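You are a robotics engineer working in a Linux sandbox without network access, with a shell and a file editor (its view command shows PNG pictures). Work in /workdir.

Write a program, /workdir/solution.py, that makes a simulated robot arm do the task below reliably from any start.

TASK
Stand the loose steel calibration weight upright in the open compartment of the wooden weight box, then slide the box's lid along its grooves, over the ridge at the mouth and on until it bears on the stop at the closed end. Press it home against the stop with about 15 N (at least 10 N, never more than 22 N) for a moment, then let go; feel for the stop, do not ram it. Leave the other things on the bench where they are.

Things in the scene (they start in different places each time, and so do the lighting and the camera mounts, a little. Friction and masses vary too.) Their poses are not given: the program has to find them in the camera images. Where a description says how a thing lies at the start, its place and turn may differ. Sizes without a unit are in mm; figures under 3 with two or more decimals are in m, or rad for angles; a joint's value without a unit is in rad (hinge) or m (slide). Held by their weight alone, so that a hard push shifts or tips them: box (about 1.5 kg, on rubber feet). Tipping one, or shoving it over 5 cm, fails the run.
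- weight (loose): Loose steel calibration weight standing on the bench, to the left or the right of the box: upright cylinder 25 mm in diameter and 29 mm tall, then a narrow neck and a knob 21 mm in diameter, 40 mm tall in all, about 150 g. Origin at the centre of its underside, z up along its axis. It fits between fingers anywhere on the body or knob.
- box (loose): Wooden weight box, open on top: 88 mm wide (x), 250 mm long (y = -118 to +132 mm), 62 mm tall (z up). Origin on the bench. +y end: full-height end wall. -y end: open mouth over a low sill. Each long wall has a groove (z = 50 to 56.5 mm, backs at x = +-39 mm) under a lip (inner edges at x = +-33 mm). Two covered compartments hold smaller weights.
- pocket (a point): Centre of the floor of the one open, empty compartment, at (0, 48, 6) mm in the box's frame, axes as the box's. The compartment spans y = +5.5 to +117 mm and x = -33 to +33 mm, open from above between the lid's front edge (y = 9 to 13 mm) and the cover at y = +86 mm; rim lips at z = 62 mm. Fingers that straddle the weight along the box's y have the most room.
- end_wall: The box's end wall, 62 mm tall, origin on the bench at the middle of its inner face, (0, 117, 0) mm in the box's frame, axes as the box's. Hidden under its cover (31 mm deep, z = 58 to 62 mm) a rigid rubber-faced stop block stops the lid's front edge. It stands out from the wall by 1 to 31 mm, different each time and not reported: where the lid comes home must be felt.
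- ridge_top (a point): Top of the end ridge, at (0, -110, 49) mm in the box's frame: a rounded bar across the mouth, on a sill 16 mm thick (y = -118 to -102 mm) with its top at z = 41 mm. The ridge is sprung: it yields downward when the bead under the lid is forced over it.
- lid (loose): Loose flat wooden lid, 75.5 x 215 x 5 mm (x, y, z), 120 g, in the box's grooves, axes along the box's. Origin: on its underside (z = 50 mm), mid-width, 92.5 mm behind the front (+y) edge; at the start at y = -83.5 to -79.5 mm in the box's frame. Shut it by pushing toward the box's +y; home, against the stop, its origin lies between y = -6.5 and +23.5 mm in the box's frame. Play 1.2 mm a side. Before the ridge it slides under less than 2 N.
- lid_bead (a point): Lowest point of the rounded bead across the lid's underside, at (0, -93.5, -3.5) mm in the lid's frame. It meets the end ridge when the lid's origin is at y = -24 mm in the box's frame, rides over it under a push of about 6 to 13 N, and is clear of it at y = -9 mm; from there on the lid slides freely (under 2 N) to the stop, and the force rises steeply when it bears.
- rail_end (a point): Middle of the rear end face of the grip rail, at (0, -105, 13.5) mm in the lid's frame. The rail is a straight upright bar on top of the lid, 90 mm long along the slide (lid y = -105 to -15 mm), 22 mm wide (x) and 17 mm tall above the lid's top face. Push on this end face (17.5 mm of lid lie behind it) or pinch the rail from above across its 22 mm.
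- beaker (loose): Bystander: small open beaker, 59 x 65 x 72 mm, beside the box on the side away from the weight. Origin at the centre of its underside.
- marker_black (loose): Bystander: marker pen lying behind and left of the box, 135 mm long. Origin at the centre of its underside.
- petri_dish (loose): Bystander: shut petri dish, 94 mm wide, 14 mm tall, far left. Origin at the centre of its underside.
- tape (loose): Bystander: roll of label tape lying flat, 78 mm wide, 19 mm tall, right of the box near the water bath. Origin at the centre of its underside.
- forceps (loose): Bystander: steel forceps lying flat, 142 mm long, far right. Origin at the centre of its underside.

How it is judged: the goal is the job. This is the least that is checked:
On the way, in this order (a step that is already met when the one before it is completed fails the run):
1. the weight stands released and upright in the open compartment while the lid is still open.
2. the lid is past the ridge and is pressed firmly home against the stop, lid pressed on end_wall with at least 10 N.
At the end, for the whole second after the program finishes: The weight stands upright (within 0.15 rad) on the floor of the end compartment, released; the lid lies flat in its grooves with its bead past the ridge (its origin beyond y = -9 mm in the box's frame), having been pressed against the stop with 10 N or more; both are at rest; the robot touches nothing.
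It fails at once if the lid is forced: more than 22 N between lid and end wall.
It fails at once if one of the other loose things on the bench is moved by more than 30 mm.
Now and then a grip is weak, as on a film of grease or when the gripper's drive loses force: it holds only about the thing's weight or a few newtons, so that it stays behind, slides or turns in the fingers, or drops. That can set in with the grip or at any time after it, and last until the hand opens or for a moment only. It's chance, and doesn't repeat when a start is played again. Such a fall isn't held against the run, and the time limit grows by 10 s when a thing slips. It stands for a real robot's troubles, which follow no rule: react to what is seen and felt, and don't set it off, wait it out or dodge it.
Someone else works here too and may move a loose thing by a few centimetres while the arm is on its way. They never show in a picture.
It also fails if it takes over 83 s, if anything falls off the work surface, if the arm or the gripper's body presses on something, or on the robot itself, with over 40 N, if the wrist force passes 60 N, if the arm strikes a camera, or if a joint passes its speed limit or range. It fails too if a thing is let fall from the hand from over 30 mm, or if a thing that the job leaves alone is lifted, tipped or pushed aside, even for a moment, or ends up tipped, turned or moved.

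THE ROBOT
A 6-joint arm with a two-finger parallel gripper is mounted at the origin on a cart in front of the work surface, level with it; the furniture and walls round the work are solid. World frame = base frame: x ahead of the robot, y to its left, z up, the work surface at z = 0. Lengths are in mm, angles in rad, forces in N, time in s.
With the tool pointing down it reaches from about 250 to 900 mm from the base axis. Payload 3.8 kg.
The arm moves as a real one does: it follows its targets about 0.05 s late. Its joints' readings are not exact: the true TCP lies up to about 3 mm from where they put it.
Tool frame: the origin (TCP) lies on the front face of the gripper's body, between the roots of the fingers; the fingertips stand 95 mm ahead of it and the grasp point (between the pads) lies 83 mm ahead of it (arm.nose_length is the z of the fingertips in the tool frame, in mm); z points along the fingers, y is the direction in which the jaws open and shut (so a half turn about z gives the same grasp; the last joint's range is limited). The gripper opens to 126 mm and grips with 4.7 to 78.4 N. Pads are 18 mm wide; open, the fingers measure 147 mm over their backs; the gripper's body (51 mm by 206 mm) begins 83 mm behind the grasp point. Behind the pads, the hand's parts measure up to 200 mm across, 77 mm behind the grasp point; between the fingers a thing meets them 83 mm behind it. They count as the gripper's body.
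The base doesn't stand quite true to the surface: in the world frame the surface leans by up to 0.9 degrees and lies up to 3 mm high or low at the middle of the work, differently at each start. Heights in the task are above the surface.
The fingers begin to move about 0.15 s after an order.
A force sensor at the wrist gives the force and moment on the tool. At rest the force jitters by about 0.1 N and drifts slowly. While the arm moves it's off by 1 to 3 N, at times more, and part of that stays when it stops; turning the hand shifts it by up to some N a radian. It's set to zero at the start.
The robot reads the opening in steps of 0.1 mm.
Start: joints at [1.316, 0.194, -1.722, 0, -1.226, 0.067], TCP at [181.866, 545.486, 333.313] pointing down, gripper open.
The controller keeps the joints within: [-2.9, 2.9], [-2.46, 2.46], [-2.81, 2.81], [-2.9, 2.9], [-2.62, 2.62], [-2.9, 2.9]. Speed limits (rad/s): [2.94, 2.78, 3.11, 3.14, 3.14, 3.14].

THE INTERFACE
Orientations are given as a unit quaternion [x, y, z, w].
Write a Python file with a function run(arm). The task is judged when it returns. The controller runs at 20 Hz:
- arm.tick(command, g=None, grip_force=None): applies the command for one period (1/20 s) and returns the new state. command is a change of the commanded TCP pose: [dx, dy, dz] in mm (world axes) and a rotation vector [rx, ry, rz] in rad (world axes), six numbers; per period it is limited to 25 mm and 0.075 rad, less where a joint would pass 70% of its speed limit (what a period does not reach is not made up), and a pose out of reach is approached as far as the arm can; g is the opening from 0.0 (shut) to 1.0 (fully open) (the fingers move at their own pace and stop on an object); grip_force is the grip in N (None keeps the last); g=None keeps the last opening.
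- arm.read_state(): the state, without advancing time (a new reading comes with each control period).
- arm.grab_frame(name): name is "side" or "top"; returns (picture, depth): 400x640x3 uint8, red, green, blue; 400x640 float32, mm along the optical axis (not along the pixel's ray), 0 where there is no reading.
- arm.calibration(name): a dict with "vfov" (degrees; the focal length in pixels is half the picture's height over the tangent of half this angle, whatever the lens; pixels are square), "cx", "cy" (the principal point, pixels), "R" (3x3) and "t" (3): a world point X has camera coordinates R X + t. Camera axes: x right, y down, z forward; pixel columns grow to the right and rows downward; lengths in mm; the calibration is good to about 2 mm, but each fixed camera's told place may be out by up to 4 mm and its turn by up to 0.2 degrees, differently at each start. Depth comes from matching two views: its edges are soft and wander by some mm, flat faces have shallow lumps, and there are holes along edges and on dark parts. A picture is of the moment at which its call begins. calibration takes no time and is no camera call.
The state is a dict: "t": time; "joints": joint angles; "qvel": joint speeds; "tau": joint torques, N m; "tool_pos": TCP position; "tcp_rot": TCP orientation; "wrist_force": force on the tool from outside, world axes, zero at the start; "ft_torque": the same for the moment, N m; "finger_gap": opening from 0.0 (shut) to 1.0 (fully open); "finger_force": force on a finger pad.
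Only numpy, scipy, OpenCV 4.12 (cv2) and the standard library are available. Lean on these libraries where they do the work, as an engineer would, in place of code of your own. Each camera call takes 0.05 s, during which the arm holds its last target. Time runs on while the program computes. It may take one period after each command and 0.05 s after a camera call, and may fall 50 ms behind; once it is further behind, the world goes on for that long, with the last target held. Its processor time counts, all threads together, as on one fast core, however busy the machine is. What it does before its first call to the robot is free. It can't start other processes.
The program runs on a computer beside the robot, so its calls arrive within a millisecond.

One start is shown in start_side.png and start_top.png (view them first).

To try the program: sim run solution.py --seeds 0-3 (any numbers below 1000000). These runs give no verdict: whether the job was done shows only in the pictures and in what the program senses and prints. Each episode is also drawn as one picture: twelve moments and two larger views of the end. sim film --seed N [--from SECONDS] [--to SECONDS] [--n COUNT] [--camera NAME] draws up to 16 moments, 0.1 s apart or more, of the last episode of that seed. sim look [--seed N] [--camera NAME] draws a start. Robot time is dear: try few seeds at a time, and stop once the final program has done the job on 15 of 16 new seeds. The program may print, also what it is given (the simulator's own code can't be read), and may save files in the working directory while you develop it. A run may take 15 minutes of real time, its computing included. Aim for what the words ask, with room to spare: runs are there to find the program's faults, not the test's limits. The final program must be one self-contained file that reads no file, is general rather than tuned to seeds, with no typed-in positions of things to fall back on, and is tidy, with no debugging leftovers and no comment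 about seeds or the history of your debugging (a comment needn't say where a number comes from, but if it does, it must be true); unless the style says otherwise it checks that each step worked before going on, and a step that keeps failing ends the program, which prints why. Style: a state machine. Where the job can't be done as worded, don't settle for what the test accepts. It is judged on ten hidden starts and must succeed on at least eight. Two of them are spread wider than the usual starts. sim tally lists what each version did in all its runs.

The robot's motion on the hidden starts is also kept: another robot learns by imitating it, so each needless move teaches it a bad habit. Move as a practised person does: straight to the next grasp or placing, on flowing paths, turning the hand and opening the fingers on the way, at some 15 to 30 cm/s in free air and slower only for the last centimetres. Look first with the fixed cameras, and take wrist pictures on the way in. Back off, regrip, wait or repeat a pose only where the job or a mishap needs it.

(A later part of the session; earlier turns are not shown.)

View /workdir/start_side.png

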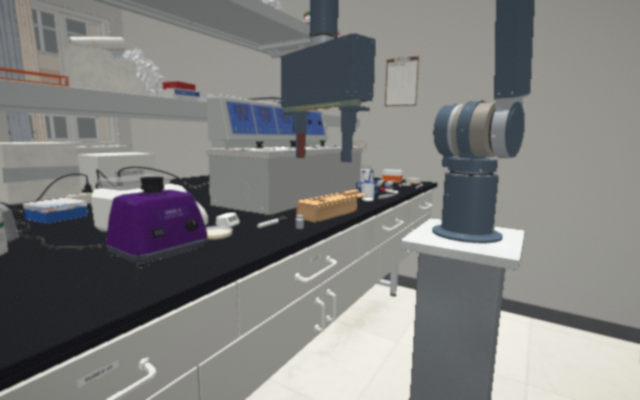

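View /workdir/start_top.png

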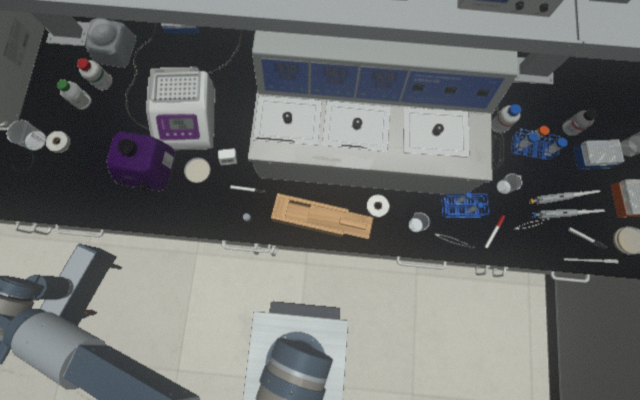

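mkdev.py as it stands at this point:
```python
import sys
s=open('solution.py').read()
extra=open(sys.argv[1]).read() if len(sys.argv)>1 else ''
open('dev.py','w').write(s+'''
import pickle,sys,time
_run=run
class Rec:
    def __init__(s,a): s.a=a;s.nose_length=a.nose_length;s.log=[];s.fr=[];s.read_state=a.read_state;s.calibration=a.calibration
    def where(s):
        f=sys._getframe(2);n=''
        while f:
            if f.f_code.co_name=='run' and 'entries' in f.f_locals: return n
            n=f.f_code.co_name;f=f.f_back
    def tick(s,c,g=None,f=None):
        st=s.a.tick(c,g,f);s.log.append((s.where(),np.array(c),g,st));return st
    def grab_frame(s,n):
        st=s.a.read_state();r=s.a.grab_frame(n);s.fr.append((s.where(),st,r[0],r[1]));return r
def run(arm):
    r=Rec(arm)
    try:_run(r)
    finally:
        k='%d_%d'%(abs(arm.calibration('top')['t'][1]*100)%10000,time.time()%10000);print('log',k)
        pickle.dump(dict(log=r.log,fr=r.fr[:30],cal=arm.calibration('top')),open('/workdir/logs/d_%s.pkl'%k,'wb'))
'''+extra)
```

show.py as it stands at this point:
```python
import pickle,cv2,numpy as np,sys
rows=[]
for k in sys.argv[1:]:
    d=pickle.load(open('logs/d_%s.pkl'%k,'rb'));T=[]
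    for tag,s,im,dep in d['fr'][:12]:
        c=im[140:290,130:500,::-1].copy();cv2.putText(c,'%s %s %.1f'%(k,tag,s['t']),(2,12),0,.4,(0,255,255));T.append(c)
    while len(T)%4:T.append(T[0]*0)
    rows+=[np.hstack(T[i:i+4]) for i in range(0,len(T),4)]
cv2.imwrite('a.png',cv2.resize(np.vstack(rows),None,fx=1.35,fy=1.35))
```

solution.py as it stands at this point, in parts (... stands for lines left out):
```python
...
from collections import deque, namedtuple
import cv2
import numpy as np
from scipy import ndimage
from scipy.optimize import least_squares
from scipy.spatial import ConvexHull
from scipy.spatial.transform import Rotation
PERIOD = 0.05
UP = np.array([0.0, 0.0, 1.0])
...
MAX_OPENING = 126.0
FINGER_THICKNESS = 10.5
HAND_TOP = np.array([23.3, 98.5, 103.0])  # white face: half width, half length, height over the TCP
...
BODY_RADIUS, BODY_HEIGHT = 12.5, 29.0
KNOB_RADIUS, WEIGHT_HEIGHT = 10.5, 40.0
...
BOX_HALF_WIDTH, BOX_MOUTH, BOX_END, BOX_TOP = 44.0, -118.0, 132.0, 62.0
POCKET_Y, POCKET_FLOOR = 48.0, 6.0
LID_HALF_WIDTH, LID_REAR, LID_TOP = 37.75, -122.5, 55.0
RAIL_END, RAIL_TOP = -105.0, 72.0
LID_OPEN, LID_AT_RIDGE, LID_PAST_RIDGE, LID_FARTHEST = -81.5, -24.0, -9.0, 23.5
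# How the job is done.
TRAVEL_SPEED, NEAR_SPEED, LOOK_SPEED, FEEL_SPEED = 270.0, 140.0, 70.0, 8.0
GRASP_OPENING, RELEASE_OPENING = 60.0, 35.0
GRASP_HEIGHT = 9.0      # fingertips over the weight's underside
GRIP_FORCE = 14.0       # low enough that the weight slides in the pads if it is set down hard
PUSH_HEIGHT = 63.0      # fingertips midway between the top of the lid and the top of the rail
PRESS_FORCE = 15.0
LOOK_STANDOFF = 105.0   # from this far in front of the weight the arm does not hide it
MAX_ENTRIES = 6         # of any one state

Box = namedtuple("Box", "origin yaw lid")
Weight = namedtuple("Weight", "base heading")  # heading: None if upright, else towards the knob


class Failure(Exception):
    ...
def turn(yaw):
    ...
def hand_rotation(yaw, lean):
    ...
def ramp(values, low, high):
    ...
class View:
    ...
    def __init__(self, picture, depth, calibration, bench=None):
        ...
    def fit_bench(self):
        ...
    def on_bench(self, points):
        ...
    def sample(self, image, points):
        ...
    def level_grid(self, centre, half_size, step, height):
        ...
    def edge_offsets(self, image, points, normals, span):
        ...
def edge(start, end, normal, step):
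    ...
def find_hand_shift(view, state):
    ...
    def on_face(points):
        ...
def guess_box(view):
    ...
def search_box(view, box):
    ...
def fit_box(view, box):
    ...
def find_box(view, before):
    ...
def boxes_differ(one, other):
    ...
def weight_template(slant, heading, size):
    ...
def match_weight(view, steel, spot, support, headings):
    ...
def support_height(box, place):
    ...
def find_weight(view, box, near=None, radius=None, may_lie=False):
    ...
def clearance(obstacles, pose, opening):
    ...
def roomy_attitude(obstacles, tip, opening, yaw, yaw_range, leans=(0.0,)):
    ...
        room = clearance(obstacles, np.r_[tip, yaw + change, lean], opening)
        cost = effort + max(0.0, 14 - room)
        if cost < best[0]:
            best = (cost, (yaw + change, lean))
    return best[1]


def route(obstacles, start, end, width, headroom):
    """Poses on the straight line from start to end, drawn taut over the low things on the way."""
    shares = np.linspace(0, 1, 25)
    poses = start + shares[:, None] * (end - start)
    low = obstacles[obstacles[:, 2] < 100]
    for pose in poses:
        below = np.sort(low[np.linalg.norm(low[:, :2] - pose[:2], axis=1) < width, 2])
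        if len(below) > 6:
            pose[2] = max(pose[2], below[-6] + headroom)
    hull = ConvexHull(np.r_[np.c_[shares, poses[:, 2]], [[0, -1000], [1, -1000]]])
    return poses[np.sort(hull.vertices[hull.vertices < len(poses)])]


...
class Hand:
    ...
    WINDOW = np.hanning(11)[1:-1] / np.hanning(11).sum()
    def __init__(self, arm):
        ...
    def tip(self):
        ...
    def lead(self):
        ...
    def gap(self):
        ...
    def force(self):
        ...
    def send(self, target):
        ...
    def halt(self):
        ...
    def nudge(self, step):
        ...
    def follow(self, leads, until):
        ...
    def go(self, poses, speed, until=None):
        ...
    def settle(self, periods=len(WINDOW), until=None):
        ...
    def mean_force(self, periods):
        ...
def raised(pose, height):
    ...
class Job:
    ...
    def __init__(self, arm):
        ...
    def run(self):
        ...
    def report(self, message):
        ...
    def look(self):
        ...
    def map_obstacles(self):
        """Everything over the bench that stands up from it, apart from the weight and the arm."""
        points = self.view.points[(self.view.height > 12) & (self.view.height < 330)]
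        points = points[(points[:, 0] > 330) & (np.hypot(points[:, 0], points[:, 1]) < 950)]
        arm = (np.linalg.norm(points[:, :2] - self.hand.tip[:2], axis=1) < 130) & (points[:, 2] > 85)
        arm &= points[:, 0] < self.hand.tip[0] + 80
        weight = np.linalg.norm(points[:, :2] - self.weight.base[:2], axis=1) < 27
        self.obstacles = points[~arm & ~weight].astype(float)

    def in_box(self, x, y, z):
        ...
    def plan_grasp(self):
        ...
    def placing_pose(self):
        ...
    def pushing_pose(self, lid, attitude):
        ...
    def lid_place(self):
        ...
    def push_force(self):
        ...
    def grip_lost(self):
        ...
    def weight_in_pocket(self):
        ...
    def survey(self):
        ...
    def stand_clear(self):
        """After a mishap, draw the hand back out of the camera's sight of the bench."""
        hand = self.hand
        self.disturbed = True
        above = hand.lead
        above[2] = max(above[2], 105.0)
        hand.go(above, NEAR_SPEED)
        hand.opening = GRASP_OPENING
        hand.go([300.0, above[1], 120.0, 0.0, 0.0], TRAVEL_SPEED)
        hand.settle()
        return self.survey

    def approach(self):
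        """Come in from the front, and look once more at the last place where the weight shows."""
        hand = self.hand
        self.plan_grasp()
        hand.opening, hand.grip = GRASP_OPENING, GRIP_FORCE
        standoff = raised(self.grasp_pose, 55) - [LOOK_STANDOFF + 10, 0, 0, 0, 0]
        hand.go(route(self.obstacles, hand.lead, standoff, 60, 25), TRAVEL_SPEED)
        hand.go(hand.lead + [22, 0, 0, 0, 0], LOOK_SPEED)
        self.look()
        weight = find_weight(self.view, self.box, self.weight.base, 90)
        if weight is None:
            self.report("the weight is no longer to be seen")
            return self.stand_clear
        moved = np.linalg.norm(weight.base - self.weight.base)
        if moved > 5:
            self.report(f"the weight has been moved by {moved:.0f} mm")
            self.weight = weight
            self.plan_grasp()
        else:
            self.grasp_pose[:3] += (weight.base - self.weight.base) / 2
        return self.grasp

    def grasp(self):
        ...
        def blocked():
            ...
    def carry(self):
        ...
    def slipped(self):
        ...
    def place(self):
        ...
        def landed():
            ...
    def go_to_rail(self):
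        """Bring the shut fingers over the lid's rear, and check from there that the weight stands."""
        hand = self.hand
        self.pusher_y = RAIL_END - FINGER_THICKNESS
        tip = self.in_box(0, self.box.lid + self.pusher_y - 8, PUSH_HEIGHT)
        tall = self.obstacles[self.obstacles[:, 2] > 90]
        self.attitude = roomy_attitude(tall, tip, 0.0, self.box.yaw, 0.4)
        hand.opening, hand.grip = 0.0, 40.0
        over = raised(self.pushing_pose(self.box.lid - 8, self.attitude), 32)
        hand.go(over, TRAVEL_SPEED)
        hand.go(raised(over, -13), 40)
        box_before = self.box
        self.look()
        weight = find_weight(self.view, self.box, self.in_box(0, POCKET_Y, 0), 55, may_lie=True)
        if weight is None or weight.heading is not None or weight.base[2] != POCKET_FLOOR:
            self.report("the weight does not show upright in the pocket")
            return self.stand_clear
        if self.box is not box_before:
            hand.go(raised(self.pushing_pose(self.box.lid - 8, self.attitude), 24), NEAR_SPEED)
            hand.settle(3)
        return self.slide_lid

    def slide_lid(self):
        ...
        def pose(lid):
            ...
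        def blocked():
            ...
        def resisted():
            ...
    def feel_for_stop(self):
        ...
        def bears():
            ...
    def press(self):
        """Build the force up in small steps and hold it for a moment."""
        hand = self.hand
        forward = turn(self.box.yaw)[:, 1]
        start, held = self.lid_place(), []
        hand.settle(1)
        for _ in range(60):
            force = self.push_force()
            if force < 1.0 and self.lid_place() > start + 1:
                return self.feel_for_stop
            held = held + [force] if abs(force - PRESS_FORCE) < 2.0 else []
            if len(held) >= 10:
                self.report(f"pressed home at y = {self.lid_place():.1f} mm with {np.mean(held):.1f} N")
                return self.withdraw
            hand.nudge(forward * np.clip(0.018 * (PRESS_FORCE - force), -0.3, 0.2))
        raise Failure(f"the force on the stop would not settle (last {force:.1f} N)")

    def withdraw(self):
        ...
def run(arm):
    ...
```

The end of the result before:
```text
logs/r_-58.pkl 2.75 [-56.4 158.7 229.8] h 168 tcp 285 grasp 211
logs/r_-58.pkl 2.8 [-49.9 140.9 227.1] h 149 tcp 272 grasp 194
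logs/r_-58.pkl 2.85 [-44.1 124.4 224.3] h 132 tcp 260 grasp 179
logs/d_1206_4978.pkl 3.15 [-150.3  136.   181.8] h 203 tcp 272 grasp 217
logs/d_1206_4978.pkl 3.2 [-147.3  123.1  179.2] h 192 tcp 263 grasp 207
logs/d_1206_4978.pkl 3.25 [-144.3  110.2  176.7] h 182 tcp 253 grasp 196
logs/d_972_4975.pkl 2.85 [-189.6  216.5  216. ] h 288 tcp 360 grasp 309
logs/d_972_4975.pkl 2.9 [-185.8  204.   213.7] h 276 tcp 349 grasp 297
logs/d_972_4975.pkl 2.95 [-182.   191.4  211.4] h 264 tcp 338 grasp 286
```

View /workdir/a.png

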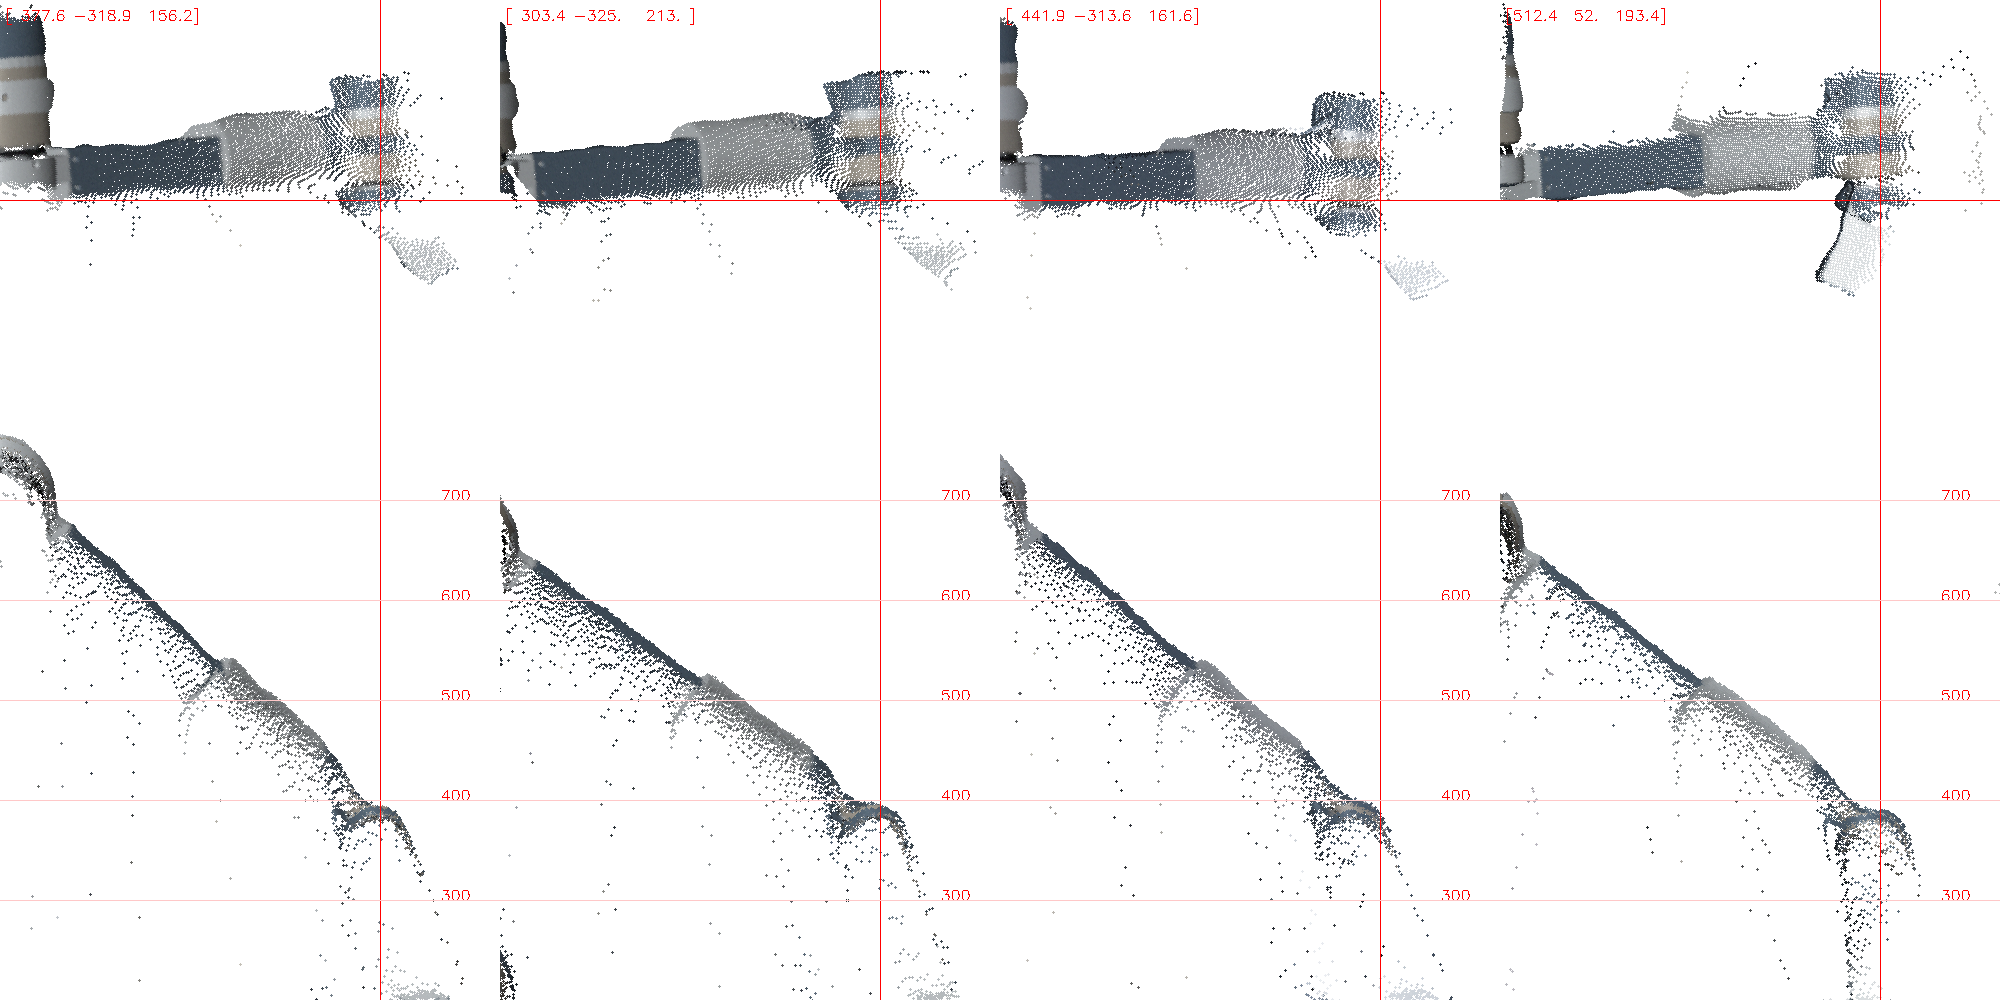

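```bash
cd /workdir; cat > t3.py <<'E'
import numpy as np,solution as S,pickle,cv2
from solution import turn,UP
def sight_margin(eye, place, tips, yaw):
    az=np.arctan2(tips[:,1],tips[:,0])
    out=np.stack([np.cos(az),np.sin(az),0*az],1); left=np.cross(UP,out)
    wrist=tips+355*UP; ax=turn(yaw)
    parts=[(wrist+s*left,42) for s in (-5,20,45,70,95,110)]
    parts+=[(wrist+45*left+s*(0.85*UP-out),44) for s in (40,80,120,160,220,280)]
    parts+=[(tips+h*UP,32) for h in (240,290)]
    parts+=[(tips+h*UP+s*ax[:,1],30) for h in (95,145,195) for s in (-85,-45,0,45,85)]
    m=[]
    for c,r in parts:
        k=(eye[2]-place[2])/(eye[2]-c[:,2])
        m.append(np.linalg.norm(eye[:2]+(c[:,:2]-eye[:2])*k[:,None]-place[:2],axis=1)-k*r)
    return np.min(m,0)
eye=np.array([250,-20,1360.]);start=np.array([182,545,238.])
dx,dy=np.meshgrid(np.arange(-220,1,10.),np.arange(-200,260,10.))
for w in ((494,-328),(564,-323),(453,-402),(430,-280),(516,379),(430,300),(560,430),(480,-150),(480,0)):
    w=np.array([*w,20.]);tips=np.c_[w[0]+dx.ravel(),w[1]+dy.ravel(),0*dx.ravel()+65]
    for yaw in(0,):
      m=sight_margin(eye,w,tips,yaw);d=np.linalg.norm(tips-w,axis=1);L=np.linalg.norm(tips-start,axis=1)+d-np.linalg.norm(w-start)
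      print(w[:2],yaw,end=' ')
      for mg in(25,40,55):
        for k in(0.5,2):
          i=np.where(m>mg,L+k*d,1e9).argmin();print('| %d: (%d,%d) d%d +%d'%(mg,*(tips[i]-w)[:2],d[i],L[i]),end=' ')
      print()
E
python3 t3.py
```

```text
[ 494. -328.] 0 | 25: (-100,150) d185 +6 | 25: (-100,-30) d113 +104 | 40: (-100,170) d202 +4 | 40: (-100,-60) d125 +144 | 55: (-100,190) d219 +2 | 55: (-150,120) d197 +34 
[ 564. -323.] 0 | 25: (0,160) d166 +16 | 25: (0,160) d166 +16 | 40: (-120,160) d205 +6 | 40: (0,180) d185 +18 | 55: (-120,180) d220 +4 | 55: (-10,200) d205 +16 
[ 453. -402.] 0 | 25: (-80,180) d202 +2 | 25: (-90,-10) d101 +81 | 40: (-90,190) d215 +3 | 40: (-100,-20) d111 +99 | 55: (-110,180) d215 +9 | 55: (-110,-40) d125 +131 
[ 430. -280.] 0 | 25: (-90,130) d164 +9 | 25: (-110,100) d155 +24 | 40: (-90,160) d189 +5 | 40: (-120,110) d168 +26 | 55: (-110,140) d183 +14 | 55: (-110,140) d183 +14 
[516. 379.] 0 | 25: (-90,50) d112 +1 | 25: (-80,60) d109 +2 | 40: (-100,50) d120 +1 | 40: (-100,50) d120 +1 | 55: (-110,60) d133 +3 | 55: (-110,60) d133 +3 
[430. 300.] 0 | 25: (-70,70) d108 +1 | 25: (-80,10) d92 +17 | 40: (-90,60) d117 +4 | 40: (-90,60) d117 +4 | 55: (-100,70) d130 +6 | 55: (-110,30) d122 +19 
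[560. 430.] 0 | 25: (-100,30) d113 +0 | 25: (-80,60) d109 +7 | 40: (-110,40) d125 +1 | 40: (-110,40) d125 +1 | 55: (-120,50) d137 +3 | 55: (-120,50) d137 +3 
[ 480. -150.] 0 | 25: (-70,150) d171 +0 | 25: (-100,100) d148 +11 | 40: (-90,150) d180 +2 | 40: (-110,100) d155 +15 | 55: (-110,140) d183 +7 | 55: (-120,110) d168 +17 
[480.   0.] 0 | 25: (-90,60) d117 +14 | 25: (-90,60) d117 +14 | 40: (-70,140) d162 +0 | 40: (-110,60) d133 +23 | 55: (-90,140) d172 +1 | 55: (-120,70) d146 +23
```

```bash
cd /workdir; cat > t3.py <<'E'
import numpy as np,solution as S,pickle,cv2
from solution import turn,UP
def sight_margin(eye, place, tips, yaw, lean):
    ax=S.hand_rotation(yaw,lean).as_matrix();back=-ax[:,2]
    wrist=tips+355*back
    out=wrist*[1,1,0];out/=np.linalg.norm(out,axis=1)[:,None]; left=np.cross(UP,out)
    parts=[(wrist+s*left,42) for s in (-5,20,45,70,95,110)]
    parts+=[(wrist+45*left+s*(0.85*UP-out),44) for s in (40,80,120,160,220,280)]
    parts+=[(tips+h*back,32) for h in (240,290)]
    parts+=[(tips+h*back+s*ax[:,1],30) for h in (95,145,195) for s in (-85,-45,0,45,85)]
    m=[]
    for c,r in parts:
        k=(eye[2]-place[2])/(eye[2]-c[:,2])
        m.append(np.linalg.norm(eye[:2]+(c[:,:2]-eye[:2])*k[:,None]-place[:2],axis=1)-k*r)
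    return np.min(m,0)
eye=np.array([250,-20,1360.]);start=np.array([182,545,238.])
dx,dy=np.meshgrid(np.arange(-220,1,10.),np.arange(-200,260,10.))
for w in ((494,-328),(564,-323),(453,-402),(430,-280),(516,379),(430,300)):
    w=np.array([*w,20.]);tips=np.c_[w[0]+dx.ravel(),w[1]+dy.ravel(),0*dx.ravel()+65]
    for lean in(0,-.15,-.25):
      m=sight_margin(eye,w,tips,0,lean);d=np.linalg.norm(tips-w,axis=1);L=np.linalg.norm(tips-start,axis=1)+d-np.linalg.norm(w-start)
      print(w[:2],lean,end=' ')
      for mg in(40,50):
        for k in(1,2,3):
          i=np.where(m>mg,L+k*d,1e9).argmin();print('| %d: (%d,%d) d%d +%d'%(mg,*(tips[i]-w)[:2],d[i],L[i]),end=' ')
      print()
E
python3 t3.py
```

```text
[ 494. -328.] 0 | 40: (-100,170) d202 +4 | 40: (-100,-60) d125 +144 | 40: (-100,-60) d125 +144 | 50: (-110,170) d207 +6 | 50: (-110,-60) d133 +150 | 50: (-110,-60) d133 +150 
[ 494. -328.] -0.15 | 40: (-90,110) d149 +9 | 40: (-90,110) d149 +9 | 40: (-90,110) d149 +9 | 50: (-100,110) d155 +13 | 50: (-100,110) d155 +13 | 50: (-100,110) d155 +13 
[ 494. -328.] -0.25 | 40: (-70,90) d122 +7 | 40: (-70,90) d122 +7 | 40: (-70,90) d122 +7 | 50: (-80,90) d128 +10 | 50: (-80,90) d128 +10 | 50: (-80,90) d128 +10 
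[ 564. -323.] 0 | 40: (0,180) d185 +18 | 40: (0,180) d185 +18 | 40: (-120,-50) d137 +134 | 50: (0,190) d195 +19 | 50: (0,190) d195 +19 | 50: (-120,-70) d146 +162 
[ 564. -323.] -0.15 | 40: (-110,110) d161 +12 | 40: (-110,110) d161 +12 | 40: (-90,-60) d117 +132 | 50: (-100,140) d177 +4 | 50: (-120,110) d168 +16 | 50: (-130,90) d164 +27 
[ 564. -323.] -0.25 | 40: (-80,100) d135 +5 | 40: (-80,100) d135 +5 | 40: (-80,100) d135 +5 | 50: (-90,100) d141 +8 | 50: (-100,80) d135 +17 | 50: (-100,80) d135 +17 
[ 453. -402.] 0 | 40: (-100,-20) d111 +99 | 40: (-100,-20) d111 +99 | 40: (-100,-20) d111 +99 | 50: (-100,190) d219 +5 | 50: (-110,-30) d122 +118 | 50: (-110,-30) d122 +118 
[ 453. -402.] -0.15 | 40: (-80,140) d167 +5 | 40: (-80,-30) d96 +98 | 40: (-80,-30) d96 +98 | 50: (-80,150) d175 +4 | 50: (-90,-30) d105 +104 | 50: (-90,-30) d105 +104 
[ 453. -402.] -0.25 | 40: (-70,120) d146 +5 | 40: (-70,-30) d88 +91 | 40: (-70,-30) d88 +91 | 50: (-80,120) d151 +8 | 50: (-80,-30) d96 +98 | 50: (-80,-30) d96 +98 
[ 430. -280.] 0 | 40: (-100,140) d177 +11 | 40: (-120,110) d168 +26 | 40: (-90,-70) d122 +159 | 50: (-110,140) d183 +14 | 50: (-120,120) d175 +24 | 50: (-120,120) d175 +24 
[ 430. -280.] -0.15 | 40: (-70,100) d130 +7 | 40: (-70,100) d130 +7 | 40: (-70,100) d130 +7 | 50: (-80,100) d135 +11 | 50: (-80,100) d135 +11 | 50: (-80,100) d135 +11 
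[ 430. -280.] -0.25 | 40: (-70,60) d102 +18 | 40: (-70,60) d102 +18 | 40: (-70,60) d102 +18 | 50: (-70,70) d108 +14 | 50: (-70,70) d108 +14 | 50: (-70,70) d108 +14 
[516. 379.] 0 | 40: (-100,50) d120 +1 | 40: (-100,50) d120 +1 | 40: (-100,50) d120 +1 | 50: (-110,50) d128 +2 | 50: (-110,50) d128 +2 | 50: (-110,50) d128 +2 
[516. 379.] -0.15 | 40: (-80,40) d100 +0 | 40: (-80,0) d91 +9 | 40: (-80,0) d91 +9 | 50: (-90,20) d102 +3 | 50: (-90,20) d102 +3 | 50: (-90,10) d101 +6 
[516. 379.] -0.25 | 40: (-70,20) d85 +1 | 40: (-70,10) d83 +3 | 40: (-70,10) d83 +3 | 50: (-80,20) d93 +2 | 50: (-80,10) d92 +4 | 50: (-80,10) d92 +4 
[430. 300.] 0 | 40: (-90,60) d117 +4 | 40: (-90,60) d117 +4 | 40: (-100,20) d111 +20 | 50: (-100,50) d120 +9 | 50: (-100,50) d120 +9 | 50: (-100,50) d120 +9 
[430. 300.] -0.15 | 40: (-70,30) d88 +5 | 40: (-70,20) d85 +9 | 40: (-70,20) d85 +9 | 50: (-80,30) d96 +8 | 50: (-80,20) d93 +12 | 50: (-80,20) d93 +12 
[430. 300.] -0.25 | 40: (-60,30) d80 +3 | 40: (-60,30) d80 +3 | 40: (-60,0) d75 +17 | 50: (-70,30) d88 +5 | 50: (-70,20) d85 +9 | 50: (-70,10) d83 +14
```

```bash
cd /workdir; python3 - <<'E'
s=open('solution.py').read()
s=s.replace("LOOK_STANDOFF = 105.0   # from this far in front of the weight the arm does not hide it\n","")
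s=s.replace('''def route(''','''def sight_margin(eye, place, tips, attitude):
    """For each position of the fingertips, how far the arm's image stays clear of `place`."""
    axes = hand_rotation(*attitude).as_matrix()
    back, across = -axes[:, 2], axes[:, 1]
    wrist = tips + 355 * back
    outward = wrist * [1, 1, 0] / np.linalg.norm(wrist[:, :2], axis=1, keepdims=True)
    left = np.cross(UP, outward)
    balls = [(tips + h * back + s * across, 30) for h in (95, 145, 195) for s in (-85, -45, 0, 45, 85)]
    balls += [(tips + h * back, 32) for h in (240, 290)]
    balls += [(wrist + s * left, 42) for s in (-5, 20, 45, 70, 95, 110)]
    balls += [(wrist + 45 * left + s * (0.85 * UP - outward), 44) for s in (40, 80, 120, 160, 220, 280)]
    margins = []
    for centre, radius in balls:
        scale = (eye[2] - place[2]) / (eye[2] - centre[:, 2:])
        image = eye[:2] + (centre[:, :2] - eye[:2]) * scale
        margins.append(np.linalg.norm(image - place[:2], axis=1) - scale[:, 0] * radius)
    return np.min(margins, axis=0)


def last_look_pose(eye, start, goal):
    """A pose on the way to `goal`, and as near it as may be, from which the arm leaves it in sight."""
    x, y = np.meshgrid(np.arange(-200, -20, 10.0), np.arange(-150, 200, 10.0))
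    tips = goal[:3] + np.c_[x.ravel(), y.ravel(), np.full(x.size, 55.0)]
    lengths = np.linalg.norm(tips - start[:3], axis=1) + 2.5 * np.linalg.norm(tips - goal[:3], axis=1)
    options = []
    for lean in (0.0, -0.13, -0.26):
        hiding = np.clip(48 - sight_margin(eye, goal[:3], tips, (goal[3], lean)), 0, None)
        costs = lengths + 20 * hiding + 170 * abs(lean - goal[4])
        options.append((costs.min(), np.r_[tips[costs.argmin()], goal[3], lean]))
    return min(options, key=lambda option: option[0])[1]


def route(''')
a=s.index("        standoff = raised(");b=s.index("        moved = np.linalg")
s=s[:a]+'''        lookout = last_look_pose(self.view.eye, hand.lead, self.grasp_pose)
        hand.go(route(self.obstacles, hand.lead, lookout, 55, 22), TRAVEL_SPEED)
        onward = (self.grasp_pose - hand.lead) * [1, 1, 0, 1, 1]
        hand.go(hand.lead + onward * 20 / np.linalg.norm(onward[:2]), LOOK_SPEED)
        self.look()
        weight = find_weight(self.view, self.box, self.weight.base, 90)
        if weight is None and self.disturbed:
            return self.grasp  # it was seen a moment ago, from close by
        if weight is None:
            self.report("the weight is no longer to be seen")
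            return self.stand_clear
'''+s[b:]
s=s.replace("hand.go([300.0, above[1], 120.0, 0.0, 0.0], TRAVEL_SPEED)","hand.go([290.0, above[1], 120.0, 0.0, -0.2], TRAVEL_SPEED)")
s=s.replace("self.pusher_y = RAIL_END - FINGER_THICKNESS","self.pusher_y = RAIL_END - 9.0")
open('solution.py','w').write(s)
E
cat > tr.py <<'E'
import pickle,sys,numpy as np
np.set_printoptions(precision=1,suppress=True,linewidth=200,legacy='1.25')
d=pickle.load(open('logs/d_%s.pkl'%sys.argv[1],'rb'));t0,t1=map(float,sys.argv[2:4])
for tag,c,g,s in d['log']:
    if t0<=s['t']<=t1:print('%-10s %.2f'%(tag,s['t']),'v %.1f'%(np.linalg.norm(c[:3])*20),s['tool_pos'],s['wrist_force'],'%.1f %.1f'%(s['finger_gap']*126,s['finger_force']))
E
python3 tr.py 2116_4975 15.8 17.6; python3 tr.py 618_4988 16 17.7;python3 tr.py 618_4988 2.8 8
```

```text
feel_for_stop 15.80 v 8.0 [451.2  42.2 156.2] [ 4.  -2.8 -0.4] 0.5 0.5
feel_for_stop 15.85 v 8.0 [451.3  42.3 156.2] [ 4.2 -4.4 -0.4] 0.5 1.2
press      15.90 v 0.0 [451.3  42.5 156.2] [ 3.6 -6.9 -0.4] 0.5 2.6
press      15.95 v 3.6 [451.3  42.5 156.2] [ 3.6 -7.6  0.2] 0.5 3.0
press      16.00 v 3.3 [451.3  42.5 156.2] [ 3.7 -8.7  0.8] 0.5 3.4
press      16.05 v 2.9 [451.3  42.6 156.2] [  3.7 -10.1   1.2] 0.5 4.2
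press      16.10 v 2.4 [451.3  42.6 156.2] [  3.7 -11.7   2. ] 0.5 5.0
press      16.15 v 1.9 [451.3  42.6 156.2] [ 3.2 -9.7  1.6] 0.5 3.9
press      16.20 v 2.6 [451.3  42.7 156.2] [  3.2 -10.6   1.9] 0.5 4.5
press      16.25 v 2.2 [451.3  42.7 156.2] [  4.  -11.1   1.6] 0.5 4.6
press      16.30 v 2.1 [451.2  42.7 156.2] [  4.3 -11.6   2.2] 0.5 4.9
press      16.35 v 1.9 [451.2  42.8 156.2] [  4.2 -12.3   2.5] 0.5 5.2
press      16.40 v 1.7 [451.2  42.8 156.2] [  4.2 -12.7   2.6] 0.5 5.5
press      16.45 v 1.5 [451.2  42.8 156.2] [  4.3 -13.1   2.8] 0.5 5.7
press      16.50 v 1.4 [451.2  42.8 156.2] [  3.8 -13.7   0.9] 0.5 6.0
press      16.55 v 1.1 [451.2  42.9 156.2] [  3.5 -14.2   0.6] 0.5 6.2
press      16.60 v 1.0 [451.2  42.9 156.2] [  3.7 -14.5   1.3] 0.5 6.3
press      16.65 v 0.9 [451.2  42.9 156.2] [  3.6 -14.5   1.5] 0.5 6.4
press      16.70 v 0.9 [451.2  42.9 156.2] [  3.5 -14.9   1.4] 0.5 6.6
press      16.75 v 0.7 [451.2  42.9 156.2] [  3.4 -15.1   1.4] 0.5 6.7
press      16.80 v 0.7 [451.2  42.9 156.2] [  3.5 -15.3   1.5] 0.5 6.7
press      16.85 v 0.6 [451.2  42.9 156.2] [  3.6 -15.4   1.4] 0.5 6.8
press      16.90 v 0.5 [451.2  42.9 156.2] [  3.5 -15.6   1.6] 0.5 6.9
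press      16.95 v 0.5 [451.2  43.  156.2] [  3.5 -15.7   1.5] 0.5 7.0
press      17.00 v 0.4 [451.2  43.  156.2] [  3.6 -15.7   1.4] 0.5 7.0
press      17.05 v 0.4 [451.2  43.  156.2] [  3.6 -16.    1.6] 0.5 7.1
press      17.10 v 0.3 [451.2  43.  156.2] [  3.5 -16.1   1.7] 0.5 7.1
press      17.15 v 0.3 [451.2  43.  156.2] [  3.7 -16.2   1.6] 0.5 7.2
press      17.20 v 0.3 [451.2  43.  156.2] [  3.4 -16.2   1.7] 0.5 7.2
withdraw   17.25 v 0.6 [451.2  43.  156.2] [  3.5 -16.2   1.9] 0.5 7.2
withdraw   17.30 v 3.0 [451.2  43.  156.2] [  3.6 -16.1   1.7] 0.5 7.2
withdraw   17.35 v 7.4 [451.2  43.  156.2] [  3.5 -16.1   1.6] 0.5 7.2
withdraw   17.40 v 13.4 [451.2  43.  156.2] [  3.4 -16.1   1.8] 0.5 7.2
withdraw   17.45 v 20.2 [451.2  43.  156.2] [  3.5 -16.1   1.6] 0.5 7.2
withdraw   17.50 v 25.7 [451.2  43.  156.2] [  3.7 -15.9   1.6] 0.5 7.1
withdraw   17.55 v 30.6 [451.3  42.8 156.2] [ 3.4 -9.7  1.1] 0.5 4.0
withdraw   17.60 v 41.5 [451.3  42.3 156.2] [ 4.5 -1.5 -0. ] 0.5 0.0
feel_for_stop 16.00 v 8.0 [ 470.1 -213.7  160.2] [ 2.9 -5.8 -0.2] 0.5 0.2
feel_for_stop 16.05 v 8.0 [ 470.1 -213.4  160.2] [ 2.7 -9.2 -0.4] 0.5 1.9
press      16.10 v 0.0 [ 470.3 -213.3  160.3] [ -0.  -13.5  -0.1] 0.5 4.2
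press      16.15 v 2.5 [ 470.3 -213.2  160.3] [  0.5 -13.7  -0.4] 0.5 4.3
press      16.20 v 2.5 [ 470.3 -213.2  160.3] [  0.6 -13.9  -0.3] 0.5 4.3
press      16.25 v 2.4 [ 470.3 -213.2  160.3] [  0.7 -13.8  -0.2] 0.5 4.3
press      16.30 v 2.4 [ 470.3 -213.2  160.4] [  1.  -13.9  -0.2] 0.5 4.3
press      16.35 v 2.4 [ 470.2 -213.2  160.4] [  1.  -13.9  -0.1] 0.5 4.3
press      16.40 v 2.4 [ 470.2 -213.2  160.4] [  1.4 -14.    0.1] 0.5 4.3
press      16.45 v 2.4 [ 470.2 -213.2  160.4] [  1.5 -14.    0.1] 0.5 4.3
press      16.50 v 2.4 [ 470.2 -213.2  160.5] [  0.8 -15.9   0.2] 0.5 5.3
press      16.55 v 1.7 [ 470.3 -213.1  160.5] [  1.  -15.4   0.1] 0.5 5.0
press      16.60 v 1.9 [ 470.3 -213.1  160.5] [  0.8 -16.6  -0.1] 0.5 5.7
press      16.65 v 1.4 [ 470.3 -213.   160.6] [  0.7 -17.4   0. ] 0.5 6.0
press      16.70 v 1.2 [ 470.3 -213.   160.6] [  0.6 -17.6  -0.1] 0.5 6.2
press      16.75 v 1.1 [ 470.3 -213.   160.6] [  0.5 -17.9   0. ] 0.5 6.3
press      16.80 v 1.0 [ 470.3 -213.   160.6] [  0.4 -18.    0.1] 0.5 6.4
press      16.85 v 0.9 [ 470.3 -213.   160.6] [  0.5 -18.2   0.2] 0.5 6.5
press      16.90 v 0.9 [ 470.3 -213.   160.6] [  0.4 -18.5   0.2] 0.5 6.6
press      16.95 v 0.7 [ 470.3 -212.9  160.6] [  0.3 -18.5   0.2] 0.5 6.7
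press      17.00 v 0.7 [ 470.3 -212.9  160.6] [ -1.1 -18.4   0.9] 0.5 6.6
press      17.05 v 0.7 [ 470.3 -212.9  160.6] [ -0.9 -18.6   1.3] 0.5 6.7
press      17.10 v 0.7 [ 470.3 -212.9  160.6] [ -0.9 -18.7   1.2] 0.5 6.8
press      17.15 v 0.6 [ 470.3 -212.9  160.6] [ -0.9 -18.8   1. ] 0.5 6.9
press      17.20 v 0.6 [ 470.3 -212.9  160.6] [ -0.9 -19.1   0.8] 0.5 7.0
press      17.25 v 0.5 [ 470.3 -212.9  160.6] [ -0.8 -19.1   1. ] 0.5 7.0
press      17.30 v 0.5 [ 470.3 -212.9  160.6] [ -1.1 -19.2   1.1] 0.5 7.1
press      17.35 v 0.4 [ 470.3 -212.9  160.6] [ -1.  -19.3   0.8] 0.5 7.1
press      17.40 v 0.4 [ 470.3 -212.9  160.6] [ -1.  -19.5   0.8] 0.5 7.2
press      17.45 v 0.3 [ 470.3 -212.9  160.6] [ -1.  -19.6   0.8] 0.5 7.3
press      17.50 v 0.3 [ 470.3 -212.9  160.6] [ -0.8 -19.5   0.6] 0.5 7.3
withdraw   17.55 v 0.6 [ 470.3 -212.9  160.6] [ -0.8 -19.6   0.6] 0.5 7.3
withdraw   17.60 v 3.0 [ 470.3 -212.9  160.6] [ -1.  -19.8   0.7] 0.5 7.3
withdraw   17.65 v 7.4 [ 470.3 -212.9  160.6] [ -1.  -19.7   0.7] 0.5 7.3
withdraw   17.70 v 13.5 [ 470.3 -212.9  160.6] [ -0.8 -19.6   0.5] 0.5 7.3
grasp      2.80 v 90.9 [535.1 377.  134.6] [ 3.  -5.1  0.4] 59.9 0.0
grasp      2.85 v 84.7 [535.2 377.1 130.1] [ 2.9 -4.7  0.3] 59.9 0.0
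grasp      2.90 v 76.2 [534.7 376.8 125.4] [ 2.6 -4.9 -0.4] 59.9 0.0
grasp      2.95 v 66.8 [534.1 376.3 120.9] [ 2.4 -5.  -0.7] 59.9 0.0
grasp      3.00 v 57.4 [533.7 375.9 116.9] [ 2.7 -5.  -0.5] 59.9 0.0
grasp      3.05 v 47.9 [533.4 375.7 113.7] [ 2.9 -4.6 -0. ] 59.9 0.0
grasp      3.10 v 38.4 [533.3 375.6 111.1] [ 3.  -4.5 -0.1] 59.9 0.0
grasp      3.15 v 28.8 [533.3 375.6 109.2] [ 2.9 -4.4  0.1] 59.9 0.0
grasp      3.20 v 19.2 [533.3 375.7 107.9] [ 3.2 -4.5  0.2] 59.9 0.0
grasp      3.25 v 10.5 [533.4 375.7 107. ] [ 3.  -4.7  0.1] 59.9 0.0
grasp      3.30 v 4.2 [533.4 375.7 106.6] [ 3.  -5.  -0.1] 59.9 0.0
grasp      3.35 v 0.9 [533.4 375.7 106.5] [ 3.1 -4.9  0.1] 55.2 0.0
grasp      3.40 v 0.0 [533.5 375.8 106.5] [ 3.  -4.9  0.1] 46.2 0.0
grasp      3.50 v 0.0 [533.4 375.7 106.5] [ 1.2 -6.3  0.9] 24.8 2.7
grasp      3.55 v 0.0 [533.5 375.7 106.5] [ 3.3 -5.   0.4] 24.4 14.0
grasp      3.60 v 0.0 [533.5 375.7 106.5] [ 3.3 -4.8  0.6] 24.4 14.0
carry      3.65 v 2.1 [533.5 375.7 106.5] [ 3.3 -4.9  0.3] 24.4 14.0
carry      3.70 v 9.7 [533.5 375.7 106.5] [ 3.3 -4.6  0.4] 24.4 14.0
carry      3.75 v 24.1 [533.5 375.7 106.5] [ 3.4 -4.9  0.4] 24.4 14.0
carry      3.80 v 44.0 [533.5 375.7 106.5] [ 3.2 -4.7  0.4] 24.4 14.0
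carry      3.85 v 65.1 [533.4 375.7 106.5] [ 3.7 -4.3 -2.7] 24.4 14.0
carry      3.90 v 84.1 [532.8 375.2 108.1] [ 3.  -4.5 -2.7] 24.4 14.0
carry      3.95 v 105.0 [532.  374.6 111.7] [ 3.6 -4.5 -2.7] 24.4 14.0
carry      4.00 v 135.3 [531.2 373.6 117. ] [ 2.6 -3.2 -1.8] 24.4 14.0
carry      4.05 v 175.1 [530.4 370.3 122.9] [ 2.6 -2.9 -1.3] 24.4 14.0
carry      4.10 v 215.6 [529.6 363.6 128.4] [ 2.9 -3.2 -0.9] 24.4 14.0
carry      4.15 v 246.8 [528.4 353.4 133. ] [ 3.9 -3.1 -1.5] 24.4 14.0
carry      4.20 v 263.7 [526.5 340.7 136.5] [ 3.7 -3.6 -1.1] 24.4 14.0
carry      4.25 v 268.4 [524.2 326.7 139.2] [ 3.6 -4.2 -1.4] 24.4 14.0
carry      4.30 v 268.4 [521.9 312.4 141.7] [ 2.4 -3.9 -0.8] 24.4 14.0
carry      4.35 v 268.4 [519.8 298.5 144.2] [ 2.5 -4.2 -1.4] 24.4 14.0
carry      4.40 v 268.4 [518.4 285.3 146.8] [ 3.5 -3.7 -1.8] 24.4 14.0
carry      4.45 v 268.4 [517.  272.2 149.5] [ 3.2 -3.6 -1.6] 24.4 14.0
carry      4.50 v 268.4 [515.6 259.2 152.2] [ 2.8 -5.6 -1.5] 24.4 14.0
carry      4.55 v 268.4 [514.1 246.2 154.9] [ 2.  -4.8 -1.6] 24.4 14.0
carry      4.60 v 268.4 [512.7 233.2 157.6] [ 2.6 -5.4 -1.2] 24.4 14.0
carry      4.65 v 268.4 [511.2 220.2 160.3] [ 2.4 -5.1 -1. ] 24.4 14.0
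carry      4.70 v 268.4 [509.8 207.2 162.9] [ 2.5 -5.1 -0.6] 24.4 14.0
carry      4.75 v 268.4 [508.5 194.3 165.6] [ 2.9 -5.2 -1. ] 24.4 14.0
carry      4.80 v 268.4 [507.4 181.5 168.2] [ 3.6 -4.8 -1.1] 24.4 14.0
carry      4.85 v 268.4 [506.3 168.6 170.9] [ 3.  -4.7 -1.6] 24.4 14.0
carry      4.90 v 268.4 [505.3 155.7 173.5] [ 3.2 -4.2 -2.3] 24.4 14.0
carry      4.95 v 268.4 [504.3 142.9 176.2] [ 3.1 -4.4 -1.4] 24.4 14.0
carry      5.00 v 268.4 [502.8 129.8 178.9] [ 3.6 -4.7 -1.5] 24.4 14.0
carry      5.05 v 268.4 [501.3 116.7 181.5] [ 2.6 -5.2 -1. ] 24.4 14.0
carry      5.10 v 268.4 [499.8 103.7 184.2] [ 3.9 -5.9 -1.9] 24.4 14.0
carry      5.15 v 268.3 [498.4  90.6 186.9] [ 3.6 -4.8 -2. ] 24.4 14.0
carry      5.20 v 268.0 [496.9  77.6 189.5] [ 2.4 -5.1 -1.9] 24.4 14.0
carry      5.25 v 267.6 [495.5  64.5 192. ] [ 2.3 -4.9 -2.2] 24.4 14.0
carry      5.30 v 267.3 [494.1  51.4 194.3] [ 3.1 -4.6 -2.1] 24.4 14.0
carry      5.35 v 267.1 [492.7  38.3 196.2] [ 3.8 -5.  -2. ] 24.4 14.0
carry      5.40 v 267.3 [491.3  25.1 197.6] [ 3.7 -5.7 -1.4] 24.4 14.0
carry      5.45 v 267.3 [489.9  11.8 198.4] [ 3.7 -5.1 -1. ] 24.4 14.0
carry      5.50 v 262.0 [488.4  -1.4 198.6] [ 3.7 -5.2 -0.2] 24.4 14.0
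carry      5.55 v 243.5 [486.6 -14.5 198.3] [ 3.3 -5.8  0.6] 24.4 14.0
carry      5.60 v 209.1 [484.6 -26.8 197.3] [ 2.9 -6.1 -0.9] 24.4 14.0
carry      5.65 v 162.6 [482.6 -37.6 196.4] [ 3.  -5.7 -1. ] 24.4 14.0
carry      5.70 v 112.9 [481.3 -46.1 195.7] [ 1.6 -6.  -1.1] 24.4 14.0
carry      5.75 v 71.5 [481.4 -52.  194.8] [ 2.1 -6.3 -0.7] 24.4 14.0
place      5.85 v 48.5 [481.8 -55.8 191.8] [ 2.3 -5.7 -1. ] 24.4 14.0
place      5.90 v 44.4 [482.4 -55.8 189.9] [ 3.1 -5.  -1. ] 24.4 14.0
place      5.95 v 48.8 [482.8 -55.9 187.2] [ 3.2 -4.8 -0.9] 24.4 14.0
place      6.00 v 56.5 [482.8 -55.9 184. ] [ 2.8 -5.  -1.3] 24.4 14.0
place      6.05 v 66.2 [482.7 -55.8 180.5] [ 2.8 -5.2 -0.7] 24.4 14.0
place      6.10 v 76.7 [482.6 -55.8 176.6] [ 2.2 -5.4 -0.7] 24.4 14.0
place      6.15 v 86.5 [482.5 -55.8 172.5] [ 2.7 -5.  -1.2] 24.4 14.0
place      6.20 v 94.2 [482.5 -55.8 167.9] [ 2.3 -4.9 -0.7] 24.4 14.0
place      6.25 v 99.5 [482.5 -55.8 163. ] [ 2.7 -4.9 -0.3] 24.4 14.0
place      6.30 v 102.8 [482.5 -55.8 157.8] [ 2.8 -5.2 -1.2] 24.4 14.0
place      6.35 v 104.5 [482.4 -55.8 152.5] [ 2.6 -4.8 -1. ] 24.4 14.0
place      6.40 v 103.7 [482.3 -55.8 147.1] [ 2.3 -4.9 -1.4] 24.4 14.0
place      6.45 v 99.0 [482.2 -55.8 141.7] [ 2.6 -5.4 -1.7] 24.4 14.0
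place      6.50 v 90.0 [482.2 -55.8 136.7] [ 2.6 -5.  -1.8] 24.4 14.0
place      6.55 v 77.7 [482.1 -55.8 132. ] [ 2.6 -5.7 -1.5] 24.4 14.0
place      6.60 v 64.0 [482.  -55.8 128. ] [ 2.8 -5.8 -2.1] 24.4 14.0
place      6.65 v 51.6 [482.  -55.8 124.8] [ 2.3 -5.3 -2.2] 24.4 14.0
place      6.70 v 42.1 [482.  -55.8 122.3] [ 2.8 -5.  -2. ] 24.4 14.0
place      6.75 v 35.4 [482.2 -55.8 120.4] [ 3.  -4.8 -1.8] 24.4 14.0
place      6.80 v 30.3 [482.4 -55.8 119. ] [ 3.  -4.8 -1.3] 24.4 14.0
place      6.85 v 25.1 [482.6 -56.  117.8] [ 2.9 -5.1 -1.3] 24.4 14.0
place      6.90 v 19.3 [482.6 -56.2 116.7] [ 2.8 -5.5 -1.3] 24.4 14.0
place      6.95 v 14.1 [482.6 -56.4 115.8] [ 2.8 -5.1 -1.2] 24.4 14.0
place      7.00 v 10.3 [482.6 -56.5 115.1] [ 2.6 -5.3 -1.3] 24.4 14.0
place      7.05 v 8.3 [482.6 -56.5 114.6] [ 2.6 -5.  -1.3] 24.4 14.0
place      7.10 v 7.8 [482.6 -56.5 114.2] [ 2.5 -5.1 -1.2] 24.4 14.0
place      7.15 v 7.8 [482.6 -56.5 113.9] [ 2.8 -5.3 -1.2] 24.4 14.0
place      7.20 v 7.8 [482.6 -56.4 113.6] [ 2.9 -5.7 -1.3] 24.4 14.0
place      7.25 v 7.8 [482.6 -56.2 113.1] [ 2.7 -5.1 -1.5] 24.4 14.0
place      7.30 v 7.8 [482.6 -56.2 112.7] [ 2.8 -5.2 -0.9] 24.4 14.0
place      7.35 v 7.8 [482.6 -56.2 112.4] [ 1.4 -4.7  7.3] 24.4 14.0
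place      7.40 v 6.0 [482.6 -56.2 112.3] [ 1.3 -4.4 16.4] 24.4 14.0
place      7.45 v 0.0 [482.6 -56.2 112.3] [ 1.1 -4.4 15.9] 24.4 14.0
place      7.50 v 0.0 [482.6 -56.2 112.3] [ 1.1 -4.4 15.8] 24.4 14.0
place      7.55 v 0.0 [482.4 -56.2 112.1] [ 2.1 -5.3 -0.3] 29.2 0.0
place      7.60 v 0.0 [482.4 -56.2 112. ] [ 2.1 -5.4 -0.4] 33.0 0.0
place      7.65 v 1.5 [482.4 -56.2 112.1] [ 3.1 -5.3  0.3] 34.2 0.0
place      7.70 v 7.1 [482.5 -56.2 112.1] [ 3.3 -5.1  0.7] 34.7 0.0
place      7.75 v 17.5 [482.4 -56.2 112.1] [ 3.  -5.2  0.3] 34.9 0.0
place      7.80 v 33.2 [482.4 -56.2 112.1] [ 2.7 -5.2  0.3] 34.9 0.0
place      7.85 v 53.4 [482.4 -56.2 112.1] [ 3.7 -5.2 -0.4] 34.9 0.0
place      7.90 v 75.9 [481.4 -56.2 113.3] [ 3.1 -5.5 -0.5] 34.9 0.0
place      7.95 v 97.4 [480.  -56.1 116.2] [ 2.9 -5.5 -0.7] 35.1 0.0
place      8.00 v 115.2 [478.9 -56.1 120.9] [ 3.2 -5.5 -1.1] 35.1 0.0
```

```bash
cd /workdir; python3 - <<'E'
s=open('solution.py').read()
s=s.replace('''        points = self.view.points[(self.view.height > 12) & (self.view.height < 330)]
''','''        view = self.view
        flat = (view.green > 90) & (view.height > -6) & (view.height < 14)  # too low for depth to show
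        points = view.points[(view.height >= 14) & (view.height < 330)]
        points = np.r_[points, view.on_bench(view.points[flat] * [1, 1, 0] + 14 * UP)]
''')
s=s.replace("0.018 * (PRESS_FORCE - force), -0.3, 0.2","0.028 * (PRESS_FORCE - force), -0.3, 0.22").replace("PRESS_FORCE) < 2.0 else","PRESS_FORCE) < 1.5 else").replace("len(held) >= 10","len(held) >= 8")
open('solution.py','w').write(s)
E
python3 mkdev.py; sim run dev.py --seeds 2-4 | grep -v drawn;  sim run dev.py --seeds 8-14 | grep -v drawn
```

```text
seed 2: ran (22.5 s, 0.35 s of it while the program computed)
  peaks (forces smoothed over 0.04 s; joint_speed as a share of its limit): {'wrist_N': 15.45, 'joint_speed': 0.31}; upsets: ['weight was moved 19 mm at 3.2 s']
  printed:
      3.4 s  the weight is no longer to be seen
     11.0 s  set down +1.6 mm from the expected height
     15.3 s  ridge met at -20.7
     20.2 s  pressed home at y = 17.9 mm with 14.0 N
     21.2 s  done
    log 1206_5242
seed 3: ran (21.57 s, 0.42 s of it while the program computed)
  peaks (forces smoothed over 0.04 s; joint_speed as a share of its limit): {'wrist_N': 16.8, 'joint_speed': 0.3}; upsets: ['weight was moved 25 mm at 2.8 s']
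  printed:
      3.4 s  the weight is no longer to be seen
     11.7 s  set down +2.3 mm from the expected height
     16.1 s  ridge met at -20.8
     19.3 s  pressed home at y = 4.4 mm with 16.2 N
     20.3 s  done
    log 972_5240
seed 4: ran (16.7 s)
  peaks (forces smoothed over 0.04 s; joint_speed as a share of its limit): {'wrist_N': 16.65, 'joint_speed': 0.25}
  printed:
      7.1 s  set down +1.8 mm from the expected height
     11.5 s  ridge met at -20.4
     14.4 s  pressed home at y = 0.5 mm with 14.1 N
     15.4 s  done
    log 3600_5237
3 run
seed 8: ran (18.95 s)
  peaks (forces smoothed over 0.04 s; joint_speed as a share of its limit): {'wrist_N': 15.85, 'joint_speed': 0.28}; upsets: ['weight was moved 16 mm at 1.2 s']
  printed:
      1.6 s  the weight has been moved by 17 mm
      7.2 s  set down +0.3 mm from the expected height
     11.4 s  ridge met at -23.1
     16.7 s  pressed home at y = 21.0 mm with 15.0 N
     17.6 s  done
    log 2223_5259
seed 9: ran (21.6 s)
  peaks (forces smoothed over 0.04 s; joint_speed as a share of its limit): {'wrist_N': 14.59, 'joint_speed': 0.28}; upsets: ['weight was moved 22 mm at 3.1 s']
  printed:
      3.4 s  the weight has been moved by 23 mm
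      8.9 s  set down +2.6 mm from the expected height
     13.2 s  ridge met at -20.9
     19.3 s  pressed home at y = 25.4 mm with 14.0 N
     20.3 s  done
    log 1789_5262
seed 10: ran (22.9 s)
  peaks (forces smoothed over 0.04 s; joint_speed as a share of its limit): {'wrist_N': 16.72, 'joint_speed': 0.28}
  printed:
     11.3 s  set down -1.8 mm from the expected height
     15.8 s  ridge met at -20.8
     20.6 s  pressed home at y = 13.3 mm with 16.4 N
     21.6 s  done
    log 1653_5261
seed 11: ran (18.9 s)
  peaks (forces smoothed over 0.04 s; joint_speed as a share of its limit): {'wrist_N': 19.76, 'joint_speed': 0.34}
  printed:
      8.7 s  set down +1.7 mm from the expected height
     12.9 s  ridge met at -21.5
    Stopped: the force on the stop would not settle (last 18.1 N)
    log 2747_5259
seed 12: ran (19.6 s)
  peaks (forces smoothed over 0.04 s; joint_speed as a share of its limit): {'wrist_N': 16.38, 'joint_speed': 0.4}
  printed:
     10.4 s  set down +0.4 mm from the expected height
     14.8 s  ridge met at -20.3
     17.4 s  pressed home at y = 0.2 mm with 15.8 N
     18.3 s  done
    log 1679_5272
seed 13: ran (18.7 s)
  peaks (forces smoothed over 0.04 s; joint_speed as a share of its limit): {'wrist_N': 28.83, 'joint_speed': 0.51}; upsets: ['weight was moved 32 mm at 2.7 s']
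  printed:
      3.4 s  the weight has been moved by 32 mm
      8.4 s  set down +5.5 mm from the expected height
     12.7 s  ridge met at -22.5
    Stopped: the force on the stop would not settle (last 17.1 N)
    log 778_5272
seed 14: ran (20.95 s)
  peaks (forces smoothed over 0.04 s; joint_speed as a share of its limit): {'wrist_N': 15.5, 'joint_speed': 0.39}
  printed:
      9.4 s  set down +2.5 mm from the expected height
     13.7 s  ridge met at -23.7
     18.6 s  pressed home at y = 10.4 mm with 14.5 N
     19.6 s  done
    log 2820_5273
7 run
```

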